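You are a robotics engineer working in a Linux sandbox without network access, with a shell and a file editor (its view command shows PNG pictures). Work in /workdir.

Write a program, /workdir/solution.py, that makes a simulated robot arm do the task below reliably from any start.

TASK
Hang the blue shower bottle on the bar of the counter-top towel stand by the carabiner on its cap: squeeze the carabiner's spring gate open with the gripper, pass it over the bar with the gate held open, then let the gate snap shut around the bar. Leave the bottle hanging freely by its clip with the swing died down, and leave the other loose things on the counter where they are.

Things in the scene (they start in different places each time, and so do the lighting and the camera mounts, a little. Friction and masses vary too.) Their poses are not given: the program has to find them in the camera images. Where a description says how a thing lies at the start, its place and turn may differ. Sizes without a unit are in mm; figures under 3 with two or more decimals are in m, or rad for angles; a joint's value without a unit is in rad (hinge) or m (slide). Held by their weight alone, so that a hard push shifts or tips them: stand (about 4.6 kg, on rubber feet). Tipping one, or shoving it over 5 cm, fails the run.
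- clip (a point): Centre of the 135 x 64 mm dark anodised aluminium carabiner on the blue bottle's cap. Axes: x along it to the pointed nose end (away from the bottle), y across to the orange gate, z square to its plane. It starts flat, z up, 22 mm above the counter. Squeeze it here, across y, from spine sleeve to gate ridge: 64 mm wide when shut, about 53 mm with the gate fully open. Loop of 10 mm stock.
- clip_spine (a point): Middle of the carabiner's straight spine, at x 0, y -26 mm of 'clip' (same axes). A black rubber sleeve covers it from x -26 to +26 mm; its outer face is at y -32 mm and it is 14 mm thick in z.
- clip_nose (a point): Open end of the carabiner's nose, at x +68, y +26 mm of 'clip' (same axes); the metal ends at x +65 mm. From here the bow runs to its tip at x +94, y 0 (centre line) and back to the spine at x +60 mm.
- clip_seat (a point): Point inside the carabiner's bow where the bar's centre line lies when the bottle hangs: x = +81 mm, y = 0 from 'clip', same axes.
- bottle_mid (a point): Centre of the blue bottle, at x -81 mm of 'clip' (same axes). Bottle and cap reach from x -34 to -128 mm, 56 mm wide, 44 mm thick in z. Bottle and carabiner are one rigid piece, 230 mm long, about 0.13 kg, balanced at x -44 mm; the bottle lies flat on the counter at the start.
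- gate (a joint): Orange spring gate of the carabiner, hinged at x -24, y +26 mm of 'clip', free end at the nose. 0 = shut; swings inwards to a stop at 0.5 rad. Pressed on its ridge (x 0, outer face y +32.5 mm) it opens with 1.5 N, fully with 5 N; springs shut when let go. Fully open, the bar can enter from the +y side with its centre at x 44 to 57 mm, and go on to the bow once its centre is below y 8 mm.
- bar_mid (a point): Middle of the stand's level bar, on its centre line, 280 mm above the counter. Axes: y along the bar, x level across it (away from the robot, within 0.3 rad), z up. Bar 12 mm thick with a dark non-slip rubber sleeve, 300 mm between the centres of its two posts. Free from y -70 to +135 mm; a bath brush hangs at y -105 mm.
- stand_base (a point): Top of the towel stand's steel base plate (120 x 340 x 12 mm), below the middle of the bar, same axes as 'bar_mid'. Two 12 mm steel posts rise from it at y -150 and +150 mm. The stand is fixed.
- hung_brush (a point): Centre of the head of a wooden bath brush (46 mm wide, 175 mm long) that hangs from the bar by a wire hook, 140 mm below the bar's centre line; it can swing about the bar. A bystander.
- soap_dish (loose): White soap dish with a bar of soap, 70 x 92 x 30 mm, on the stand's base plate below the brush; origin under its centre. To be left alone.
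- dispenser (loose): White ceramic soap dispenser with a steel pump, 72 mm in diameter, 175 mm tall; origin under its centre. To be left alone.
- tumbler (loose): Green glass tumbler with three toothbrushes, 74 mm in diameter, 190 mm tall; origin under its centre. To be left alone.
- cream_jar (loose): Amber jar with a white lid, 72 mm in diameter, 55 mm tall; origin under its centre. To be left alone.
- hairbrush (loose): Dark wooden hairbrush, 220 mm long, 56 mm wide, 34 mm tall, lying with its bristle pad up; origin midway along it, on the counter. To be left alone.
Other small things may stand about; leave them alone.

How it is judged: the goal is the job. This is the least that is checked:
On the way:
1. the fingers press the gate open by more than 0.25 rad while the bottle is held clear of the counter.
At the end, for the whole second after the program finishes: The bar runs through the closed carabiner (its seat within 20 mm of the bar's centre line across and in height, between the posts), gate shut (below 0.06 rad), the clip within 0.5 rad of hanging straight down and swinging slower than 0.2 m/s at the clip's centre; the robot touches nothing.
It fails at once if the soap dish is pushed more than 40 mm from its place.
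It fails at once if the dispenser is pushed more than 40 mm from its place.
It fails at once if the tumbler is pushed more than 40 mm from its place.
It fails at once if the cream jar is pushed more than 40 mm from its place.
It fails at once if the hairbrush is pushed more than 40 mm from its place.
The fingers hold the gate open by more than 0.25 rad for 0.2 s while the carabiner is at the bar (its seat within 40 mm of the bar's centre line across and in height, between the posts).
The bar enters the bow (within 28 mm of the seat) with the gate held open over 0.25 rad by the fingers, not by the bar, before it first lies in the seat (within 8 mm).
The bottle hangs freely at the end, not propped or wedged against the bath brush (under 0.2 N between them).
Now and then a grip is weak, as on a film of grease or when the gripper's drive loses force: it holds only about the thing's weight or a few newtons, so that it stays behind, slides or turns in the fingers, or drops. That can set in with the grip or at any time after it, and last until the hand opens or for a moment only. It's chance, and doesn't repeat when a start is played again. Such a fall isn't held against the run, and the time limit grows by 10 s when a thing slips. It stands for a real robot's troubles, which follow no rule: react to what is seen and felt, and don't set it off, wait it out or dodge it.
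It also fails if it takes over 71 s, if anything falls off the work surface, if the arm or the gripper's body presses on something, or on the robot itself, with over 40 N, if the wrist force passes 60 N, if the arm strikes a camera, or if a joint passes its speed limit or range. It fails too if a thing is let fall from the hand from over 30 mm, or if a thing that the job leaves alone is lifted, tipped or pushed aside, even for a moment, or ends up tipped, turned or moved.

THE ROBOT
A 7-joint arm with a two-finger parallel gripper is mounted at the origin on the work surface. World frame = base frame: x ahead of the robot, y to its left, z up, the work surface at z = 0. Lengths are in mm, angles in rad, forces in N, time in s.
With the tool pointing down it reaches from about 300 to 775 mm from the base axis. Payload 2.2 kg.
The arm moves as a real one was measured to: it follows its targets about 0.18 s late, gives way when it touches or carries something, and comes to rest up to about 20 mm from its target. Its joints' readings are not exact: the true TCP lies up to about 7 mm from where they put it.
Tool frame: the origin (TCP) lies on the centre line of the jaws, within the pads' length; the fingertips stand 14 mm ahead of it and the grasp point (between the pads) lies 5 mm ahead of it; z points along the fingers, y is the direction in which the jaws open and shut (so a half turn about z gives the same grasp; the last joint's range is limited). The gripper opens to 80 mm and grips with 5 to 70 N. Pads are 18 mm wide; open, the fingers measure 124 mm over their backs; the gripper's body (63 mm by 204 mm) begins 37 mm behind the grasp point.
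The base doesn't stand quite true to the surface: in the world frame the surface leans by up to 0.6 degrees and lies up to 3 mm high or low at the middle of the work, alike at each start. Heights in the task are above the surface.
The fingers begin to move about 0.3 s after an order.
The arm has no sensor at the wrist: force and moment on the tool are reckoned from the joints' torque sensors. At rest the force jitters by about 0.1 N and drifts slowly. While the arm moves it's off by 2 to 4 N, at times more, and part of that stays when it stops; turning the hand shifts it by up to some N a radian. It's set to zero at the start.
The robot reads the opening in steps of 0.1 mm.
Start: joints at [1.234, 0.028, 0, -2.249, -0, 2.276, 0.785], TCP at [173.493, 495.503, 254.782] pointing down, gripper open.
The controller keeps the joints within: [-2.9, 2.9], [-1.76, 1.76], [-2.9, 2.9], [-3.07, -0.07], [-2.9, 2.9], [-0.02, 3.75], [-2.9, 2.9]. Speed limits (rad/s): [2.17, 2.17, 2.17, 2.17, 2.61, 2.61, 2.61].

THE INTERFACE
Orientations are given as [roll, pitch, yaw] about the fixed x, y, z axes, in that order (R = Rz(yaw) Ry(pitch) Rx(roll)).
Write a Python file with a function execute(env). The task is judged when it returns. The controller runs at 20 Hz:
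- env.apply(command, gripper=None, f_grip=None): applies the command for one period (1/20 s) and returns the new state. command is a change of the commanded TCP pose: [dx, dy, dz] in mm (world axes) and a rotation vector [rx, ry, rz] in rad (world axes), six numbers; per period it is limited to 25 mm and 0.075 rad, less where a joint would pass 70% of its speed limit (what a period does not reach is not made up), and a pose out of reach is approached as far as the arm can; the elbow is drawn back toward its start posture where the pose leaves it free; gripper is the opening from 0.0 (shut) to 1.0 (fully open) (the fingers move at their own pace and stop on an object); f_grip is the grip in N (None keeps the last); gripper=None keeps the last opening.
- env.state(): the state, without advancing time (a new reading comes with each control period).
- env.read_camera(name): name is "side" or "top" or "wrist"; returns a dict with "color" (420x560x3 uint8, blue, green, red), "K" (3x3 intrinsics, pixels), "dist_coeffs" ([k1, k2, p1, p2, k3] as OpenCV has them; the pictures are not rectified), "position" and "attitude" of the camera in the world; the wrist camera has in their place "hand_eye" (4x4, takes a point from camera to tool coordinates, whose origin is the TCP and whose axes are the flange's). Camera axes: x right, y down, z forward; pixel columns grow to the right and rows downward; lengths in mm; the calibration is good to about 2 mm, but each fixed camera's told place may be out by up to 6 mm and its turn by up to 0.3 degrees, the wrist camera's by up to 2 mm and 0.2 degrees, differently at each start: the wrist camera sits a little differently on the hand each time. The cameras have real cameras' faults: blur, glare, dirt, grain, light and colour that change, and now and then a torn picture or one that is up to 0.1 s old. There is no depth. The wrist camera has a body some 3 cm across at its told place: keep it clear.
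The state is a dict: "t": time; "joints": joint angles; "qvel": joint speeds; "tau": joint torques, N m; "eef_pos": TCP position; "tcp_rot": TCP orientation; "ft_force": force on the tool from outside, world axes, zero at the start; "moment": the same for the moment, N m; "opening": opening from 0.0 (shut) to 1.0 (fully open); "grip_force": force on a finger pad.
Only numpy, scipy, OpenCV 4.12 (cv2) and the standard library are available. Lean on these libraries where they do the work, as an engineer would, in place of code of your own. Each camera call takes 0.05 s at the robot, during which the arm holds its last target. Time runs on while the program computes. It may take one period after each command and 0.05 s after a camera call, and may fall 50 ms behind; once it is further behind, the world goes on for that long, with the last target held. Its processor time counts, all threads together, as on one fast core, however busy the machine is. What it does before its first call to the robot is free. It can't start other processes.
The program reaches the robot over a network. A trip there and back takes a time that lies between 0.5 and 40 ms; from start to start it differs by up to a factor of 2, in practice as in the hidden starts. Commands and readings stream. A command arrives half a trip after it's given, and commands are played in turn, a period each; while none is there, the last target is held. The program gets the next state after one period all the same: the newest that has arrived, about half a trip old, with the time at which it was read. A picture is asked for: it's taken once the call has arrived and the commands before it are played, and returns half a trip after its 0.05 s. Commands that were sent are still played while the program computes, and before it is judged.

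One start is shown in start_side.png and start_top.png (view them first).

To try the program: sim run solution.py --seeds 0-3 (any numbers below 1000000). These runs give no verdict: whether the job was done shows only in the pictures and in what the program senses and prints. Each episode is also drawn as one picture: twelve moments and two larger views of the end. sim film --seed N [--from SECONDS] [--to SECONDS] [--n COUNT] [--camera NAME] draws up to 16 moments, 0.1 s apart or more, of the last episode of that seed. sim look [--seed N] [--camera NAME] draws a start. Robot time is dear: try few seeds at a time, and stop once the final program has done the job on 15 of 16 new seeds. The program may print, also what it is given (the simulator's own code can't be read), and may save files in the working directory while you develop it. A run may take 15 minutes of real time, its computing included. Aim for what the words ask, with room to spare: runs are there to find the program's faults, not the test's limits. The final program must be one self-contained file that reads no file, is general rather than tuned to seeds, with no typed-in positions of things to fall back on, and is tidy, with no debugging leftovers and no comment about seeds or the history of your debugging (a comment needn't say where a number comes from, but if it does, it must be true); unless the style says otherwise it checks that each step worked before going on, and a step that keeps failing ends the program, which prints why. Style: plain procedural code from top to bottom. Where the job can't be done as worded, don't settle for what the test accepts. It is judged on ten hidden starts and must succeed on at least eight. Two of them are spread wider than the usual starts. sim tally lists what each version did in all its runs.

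```bash
cd /workdir; ls -la; sim --help; nproc; python3 -V
```

View /workdir/start_side.png

View /workdir/start_top.png

```text
total 508
drwxr-xr-x  3 agent agent   4096 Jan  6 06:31 .
drwxr-xr-x 23 root  root    4096 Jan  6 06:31 ..
drwxr-xr-x  2 agent agent   4096 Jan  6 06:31 pics
-rw-r--r--  1 agent agent 239769 Jan  1  1970 start_side.png
-rw-r--r--  1 agent agent 264574 Jan  1  1970 start_top.png
usage: sim [-h] {run,look,film,tally} ...

positional arguments:
  {run,look,film,tally}

options:
  -h, --help            show this help message and exit
4
Python 3.13.15
```

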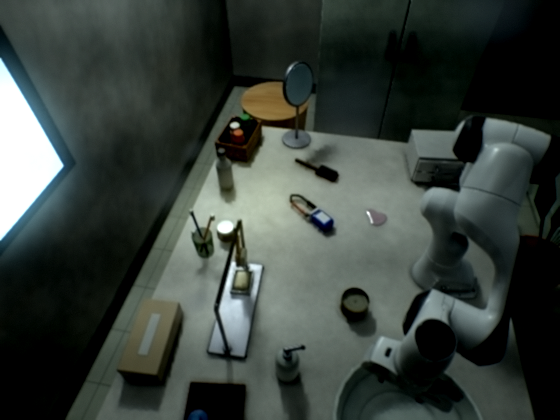

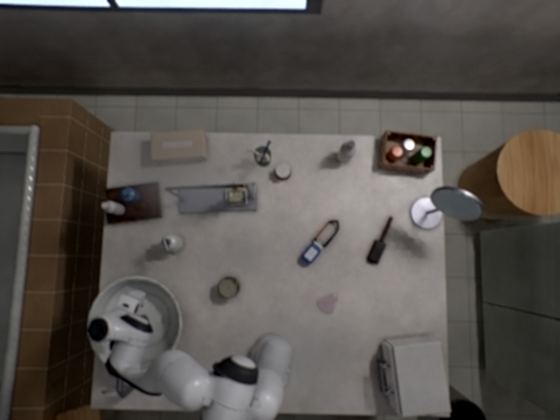

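```bash
cd /workdir; ls pics; for c in run look film tally; do sim $c --help; done; python3 -c "import cv2,scipy,numpy;print(cv2.__version__,scipy.__version__,numpy.__version__)"; python3 -c "import matplotlib"
```

```bash
cd /workdir; for s in 1 2 3 4 5 6; do sim look --seed $s --camera top; done; sim look --seed 1 --camera wrist; ls pics
```

```text
usage: sim run [-h] [--seeds SEEDS] [--film] program

positional arguments:
  program

options:
  -h, --help     show this help message and exit
  --seeds SEEDS
  --film
usage: sim look [-h] [--seed SEED] [--camera CAMERA]

options:
  -h, --help       show this help message and exit
  --seed SEED
  --camera CAMERA
usage: sim film [-h] [--seed SEED] [--from START] [--to STOP] [--n N]
                [--camera CAMERA]

options:
  -h, --help       show this help message and exit
  --seed SEED
  --from START
  --to STOP
  --n N
  --camera CAMERA
usage: sim tally [-h] [program]

positional arguments:
  program

options:
  -h, --help  show this help message and exit
4.12.0 1.16.1 2.3.5
Traceback (most recent call last):
  File "<string>", line 1, in <module>
    import matplotlib
ModuleNotFoundError: No module named 'matplotlib'
```

```text
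picture: /workdir/pics/look_1.png
picture: /workdir/pics/look_2.png
picture: /workdir/pics/look_3.png
picture: /workdir/pics/look_4.png
picture: /workdir/pics/look_5.png
picture: /workdir/pics/look_6.png
picture: /workdir/pics/look_7.png
look_1.png
look_2.png
look_3.png
look_4.png
look_5.png
look_6.png
look_7.png
```

```bash
cd /workdir; python3 -c "
import cv2,numpy as np
im=[cv2.imread(f'pics/look_{i}.png') for i in range(1,8)]
print([i.shape for i in im])
cv2.imwrite('m.png',np.vstack([np.hstack(im[:3]),np.hstack(im[3:6])]))"
```

View /workdir/m.png

View /workdir/pics/look_7.png

```text
[(420, 560, 3), (420, 560, 3), (420, 560, 3), (420, 560, 3), (420, 560, 3), (420, 560, 3), (420, 560, 3)]
```

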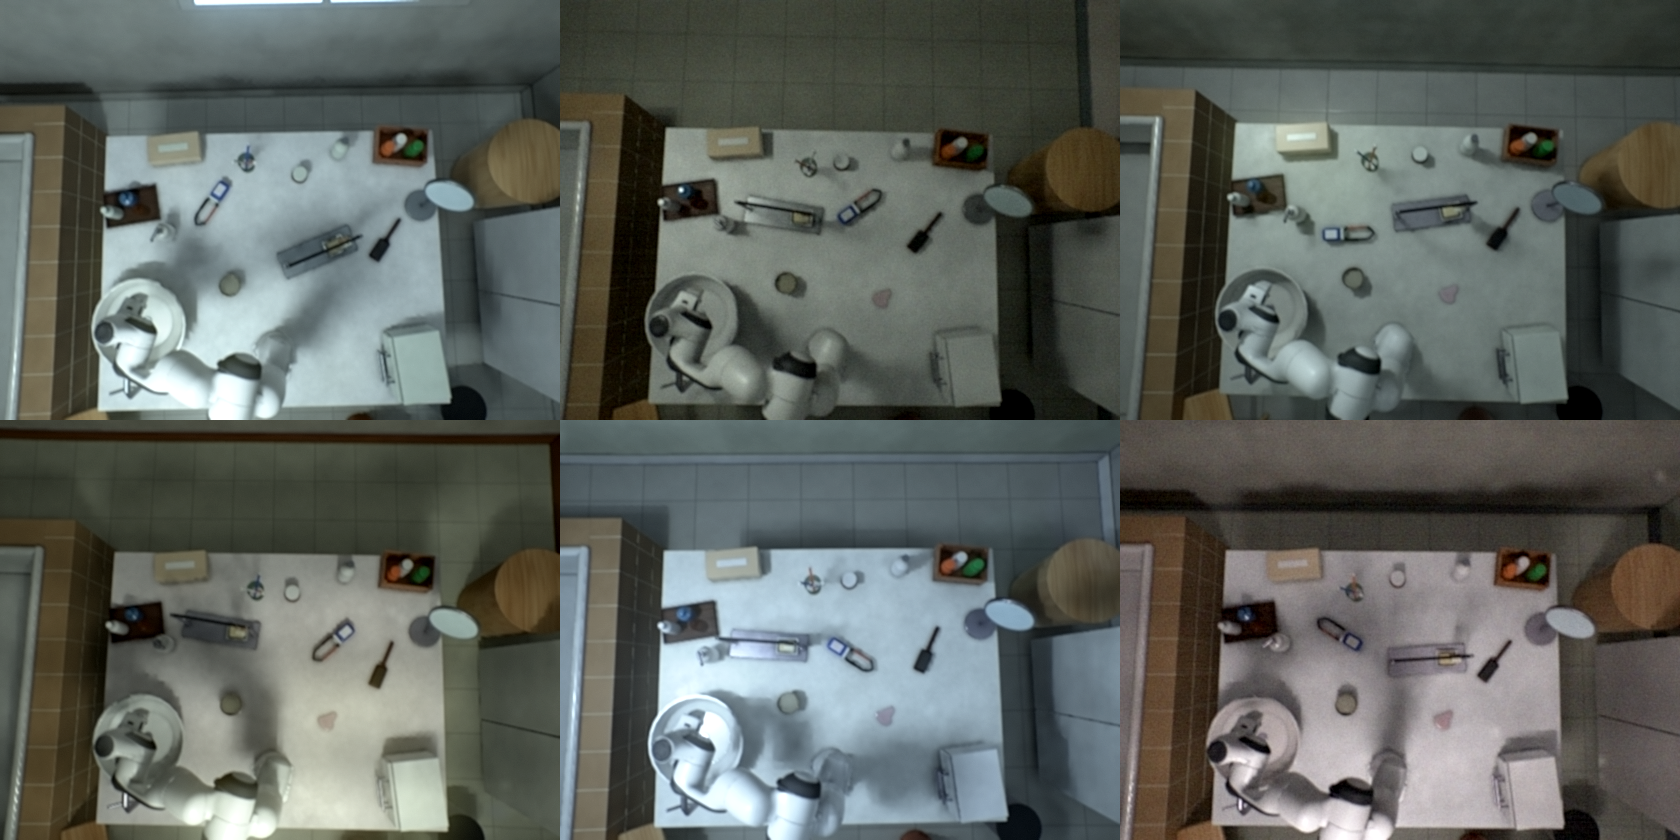

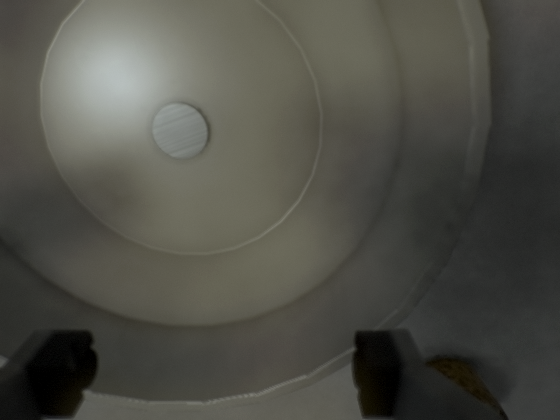

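```bash
mkdir -p /workdir/dev/data; cd /workdir; cat > dev/p0.py <<'E'
import numpy as np, pickle, os, time
def execute(env):
    np.set_printoptions(precision=4,suppress=True)
    print(env.state())
    d={}
    for n in ('top','side','wrist'):
        c=env.read_camera(n); d[n]=c
        print(n,{k:v for k,v in c.items() if k!='color'})
    d['s']=env.state()
    print(os.getcwd())
    pickle.dump(d,open('dev/data/start_%d.pkl'%int(time.time()*1000),'wb'))
E
sim run dev/p0.py --seeds 0-1; ls dev/data pics
```

```text
seed 0: ran (1.52 s)
  peaks (forces smoothed over 0.04 s; joint_speed as a share of its limit): {'wrist_N': 0.05, 'joint_speed': 0.0}
  printed:
    {'t': 0.0, 'joints': array([ 1.2339,  0.0352,  0.0001, -2.2483, -0.    ,  2.2763,  0.7854]), 'qvel': array([-0.002 , -0.0006, -0.0017, -0.0003,  0.0009,  0.0027,  0.0004]), 'tau': array([ -0.2251, -30.5057,  -0.177 ,  21.4654,   0.4729,   2.4849,
             0.0517]), 'eef_pos': array([173.3555, 495.1139, 251.0167]), 'tcp_rot': array([-3.1416,  0.0071,  1.234 ]), 'ft_force': array([0., 0., 0.]), 'moment': array([-0.002 , -0.0013, -0.003 ]), 'grip_force': 0.0, 'opening': 1.0006211180124223}
    top {'K': array([[384.8017,   0.    , 279.5   ],
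           [  0.    , 384.8017, 209.5   ],
           [  0.    ,   0.    ,   1.    ]]), 'dist_coeffs': array([-0.05,  0.06,  0.  ,  0.  ,  0.  ]), 'position': array([ 423.9529,  -51.0602, 1680.7288]), 'attitude': array([-3.0424,  0.0042, -1.5781])}
    side {'K': array([[383.5533,   0.    , 279.5   ],
           [  0.    , 383.5533, 209.5   ],
           [  0.    ,   0.    ,   1.    ]]), 'dist_coeffs': array([-0.05,  0.06,  0.  ,  0.  ,  0.  ]), 'position': array([ 395.9697,  810.7156, 1149.126 ]), 'attitude': array([-2.4123, -0.019 , -2.9154])}
    wrist {'K': array([[378.9187,   0.    , 277.5312],
           [  0.    , 378.4112, 210.3487],
           [  0.    ,   0.    ,   1.    ]]), 'dist_coeffs': array([-0.0522,  0.0589,  0.0002,  0.0008, -0.0194]), 'hand_eye': array([[  0.0001,  -0.9292,  -0.3695,  81.4313],
           [  1.    ,  -0.0005,   0.0014,  14.7491],
           [ -0.0014,  -0.3695,   0.9292, -79.8749],
           [  0.    ,   0.    ,   0.    ,   1.    ]])}
    /workdir
seed 1: ran (1.52 s)
  peaks (forces smoothed over 0.04 s; joint_speed as a share of its limit): {'wrist_N': 0.05, 'joint_speed': 0.0}
  printed:
    {'t': 0.0, 'joints': array([ 1.2339,  0.0352,  0.0001, -2.2483,  0.    ,  2.2763,  0.7854]), 'qvel': array([-0.0017,  0.0002,  0.002 ,  0.0014,  0.0012,  0.0012,  0.001 ]), 'tau': array([ -0.2245, -30.5011,  -0.1748,  21.4709,   0.477 ,   2.4866,
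             0.0516]), 'eef_pos': array([173.3563, 495.114 , 251.0138]), 'tcp_rot': array([-3.1416,  0.0071,  1.234 ]), 'ft_force': array([0., 0., 0.]), 'moment': array([ 0.003 , -0.0069,  0.002 ]), 'grip_force': 0.0, 'opening': 1.0006211180124223}
    top {'K': array([[384.8017,   0.    , 279.5   ],
           [  0.    , 384.8017, 209.5   ],
           [  0.    ,   0.    ,   1.    ]]), 'dist_coeffs': array([-0.05,  0.06,  0.  ,  0.  ,  0.  ]), 'position': array([ 406.5774,  -40.6006, 1701.9521]), 'attitude': array([-3.0356,  0.0093, -1.5909])}
    side {'K': array([[383.5533,   0.    , 279.5   ],
           [  0.    , 383.5533, 209.5   ],
           [  0.    ,   0.    ,   1.    ]]), 'dist_coeffs': array([-0.05,  0.06,  0.  ,  0.  ,  0.  ]), 'position': array([ 395.6256,  824.9673, 1163.6231]), 'attitude': array([-2.4173,  0.0092, -2.9509])}
    wrist {'K': array([[378.9187,   0.    , 277.5312],
           [  0.    , 378.4112, 210.3487],
           [  0.    ,   0.    ,   1.    ]]), 'dist_coeffs': array([-0.0522,  0.0589,  0.0002,  0.0008, -0.0194]), 'hand_eye': array([[  0.0001,  -0.9292,  -0.3695,  81.4312],
           [  1.    ,  -0.0005,   0.0014,  14.7517],
           [ -0.0014,  -0.3695,   0.9292, -79.8761],
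           [  0.    ,   0.    ,   0.    ,   1.    ]])}
    /workdir
2 run
dev/data:
start_1799217263686.pkl
start_1799217265530.pkl

pics:
look_1.png
look_2.png
look_3.png
look_4.png
look_5.png
look_6.png
look_7.png
```

```bash
cd /workdir; cat > dev/kin.py <<'E'
import numpy as np
from scipy.spatial.transform import Rotation as Rot
DH=[(0,333,0),(0,0,-np.pi/2),(0,316,np.pi/2),(82.5,0,np.pi/2),(-82.5,384,-np.pi/2),(0,0,np.pi/2),(88,0,np.pi/2)]
Q0=np.array([1.234,0.028,0,-2.249,0,2.276,0.785])
LO=np.array([-2.9,-1.76,-2.9,-3.07,-2.9,-.02,-2.9]);HI=np.array([2.9,1.76,2.9,-.07,2.9,3.75,2.9])
def frames(q,L=107+98.4):
    T=np.eye(4);F=[]
    for (a,d,al),t in zip(DH,q):
        ca,sa,c,s=np.cos(al),np.sin(al),np.cos(t),np.sin(t)
        T=T@np.array([[c,-s,0,a],[s*ca,c*ca,-sa,-sa*d],[s*sa,c*sa,ca,ca*d],[0,0,0,1]]);F.append(T)
    c=np.sqrt(.5)
    F.append(T@np.array([[c,c,0,0],[-c,c,0,0],[0,0,1,L],[0,0,0,1]]))
    return F
def jac(F):
    p=F[-1][:3,3]
    return np.array([np.r_[np.cross(f[:3,2],p-f[:3,3])/1000,f[:3,2]] for f in F[:7]]).T
def step(q,p,R,kn=0.05,it=3):
    for i in range(it):
        F=frames(q);J=jac(F)
        e=np.r_[(p-F[-1][:3,3])/1000,Rot.from_matrix(R@F[-1][:3,:3].T).as_rotvec()]
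        Ji=J.T@np.linalg.inv(J@J.T+1e-4*np.eye(6))
        dq=Ji@e
        if i==0: dq+=(np.eye(7)-np.linalg.pinv(J)@J)@(Q0-q)*kn
        q=np.clip(q+dq,LO,HI)
    return q
if __name__=='__main__':
    print(frames(Q0)[-1])
E
python3 dev/kin.py
cat > dev/p1.py <<'E'
import numpy as np, pickle, os, time
from scipy.spatial.transform import Rotation as Rot
def execute(env):
    np.set_printoptions(precision=2,suppress=True,linewidth=150)
    log=[];pics=[]
    s=env.state(); P=[s['eef_pos'].copy()]; R=[Rot.from_euler('xyz',s['tcp_rot'])]
    def ap(c,**k):
        s=env.apply(c,**k); log.append((np.array(c),s)); return s
    def mv(p,r,T,**k):
        n=int(T*20); u=np.linspace(0,1,n+1); u=u*u*(3-2*u)
        dp=np.array(p)-P[0]; dr=(r*R[0].inv()).as_rotvec()
        for d in np.diff(u): ap(np.r_[dp*d,dr*d],**k)
        P[0]=np.array(p,float);R[0]=r
    def hold(T,**k):
        for i in range(int(T*20)): s=ap(np.zeros(6),**k)
        print(round(s['t'],2),'err',s['eef_pos']-P[0],(Rot.from_euler('xyz',s['tcp_rot'])*R[0].inv()).as_rotvec()*57.3,'q',s['joints'],'F',s['ft_force'])
    def pic():
        pics.append((env.read_camera('wrist'),env.state()))
    down=lambda y:Rot.from_euler('xyz',[np.pi,0,y])
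    top=env.read_camera('top');side=env.read_camera('side')
    mv([200,480,400],down(1.2),1);mv([420,100,400],down(0),2);hold(1);pic()
    mv([480,170,400],down(0),1);hold(1);pic()
    mv([470,-150,400],down(-.6),1.5);hold(.5);pic()
    mv([470,-170,150],down(-.6),1.5);hold(1);pic()
    for d in ([0,0,-3],[0,0,-3],[0,0,3],[0,0,3],[3,0,0],[3,0,0],[-3,0,0],[-3,0,0],[0,3,0],[0,3,0],[0,-3,0],[0,-3,0]):
        mv(P[0]+d,R[0],.2);hold(.6)
    mv([480,-180,90],down(-.6),1);hold(1);pic()
    mv([400,-100,330],down(-.87),1.5);hold(.3)
    H=Rot.from_euler('y',.5)*Rot.from_euler('z',-.87)*Rot.from_euler('y',-np.pi/2)*Rot.from_euler('x',np.pi)
    mv([400,150,300],H,3);hold(1);pic()
    mv([440,150,260],H,1);hold(1);pic()
    pickle.dump((log,pics,top,side),open('dev/data/p1.pkl','wb'))
E
python3 - <<'E'
import pickle,glob,numpy as np,cv2
from scipy.spatial.transform import Rotation as Rot
d=pickle.load(open(sorted(glob.glob('/workdir/dev/data/start*'))[0],'rb'))
c=d['top'];cv2.imwrite('/workdir/m.png',np.hstack([cv2.resize(d[n]['color'],None,fx=1.6,fy=1.6) for n in('top','side')]))
R=Rot.from_euler('xyz',c['attitude']).as_matrix()
for u,v,z in[(322,240,22),(167,191,280),(218,198,12),(172,243,170)]:
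    r=R@np.r_[cv2.undistortPoints(np.array([[[u,v]]],float),c['K'],c['dist_coeffs']).ravel(),1]
    print(c['position']+r*(z-c['position'][2])/r[2])
E
```

View /workdir/m.png

```text
[[ 3.30089123e-01  9.43949714e-01 -3.30465053e-04  1.73430250e+02]
 [ 9.43949242e-01 -3.30089288e-01 -9.43818052e-04  4.95321969e+02]
 [-9.99999754e-04 -3.98163320e-07 -9.99999500e-01  2.54650261e+02]
 [ 0.00000000e+00  0.00000000e+00  0.00000000e+00  1.00000000e+00]]
[ 448.17140509 -210.86197034   22.        ]
[636.96816044 391.18049369 280.        ]
[643.784103   243.67963708  12.        ]
[444.38444774 402.21761792 170.        ]
```

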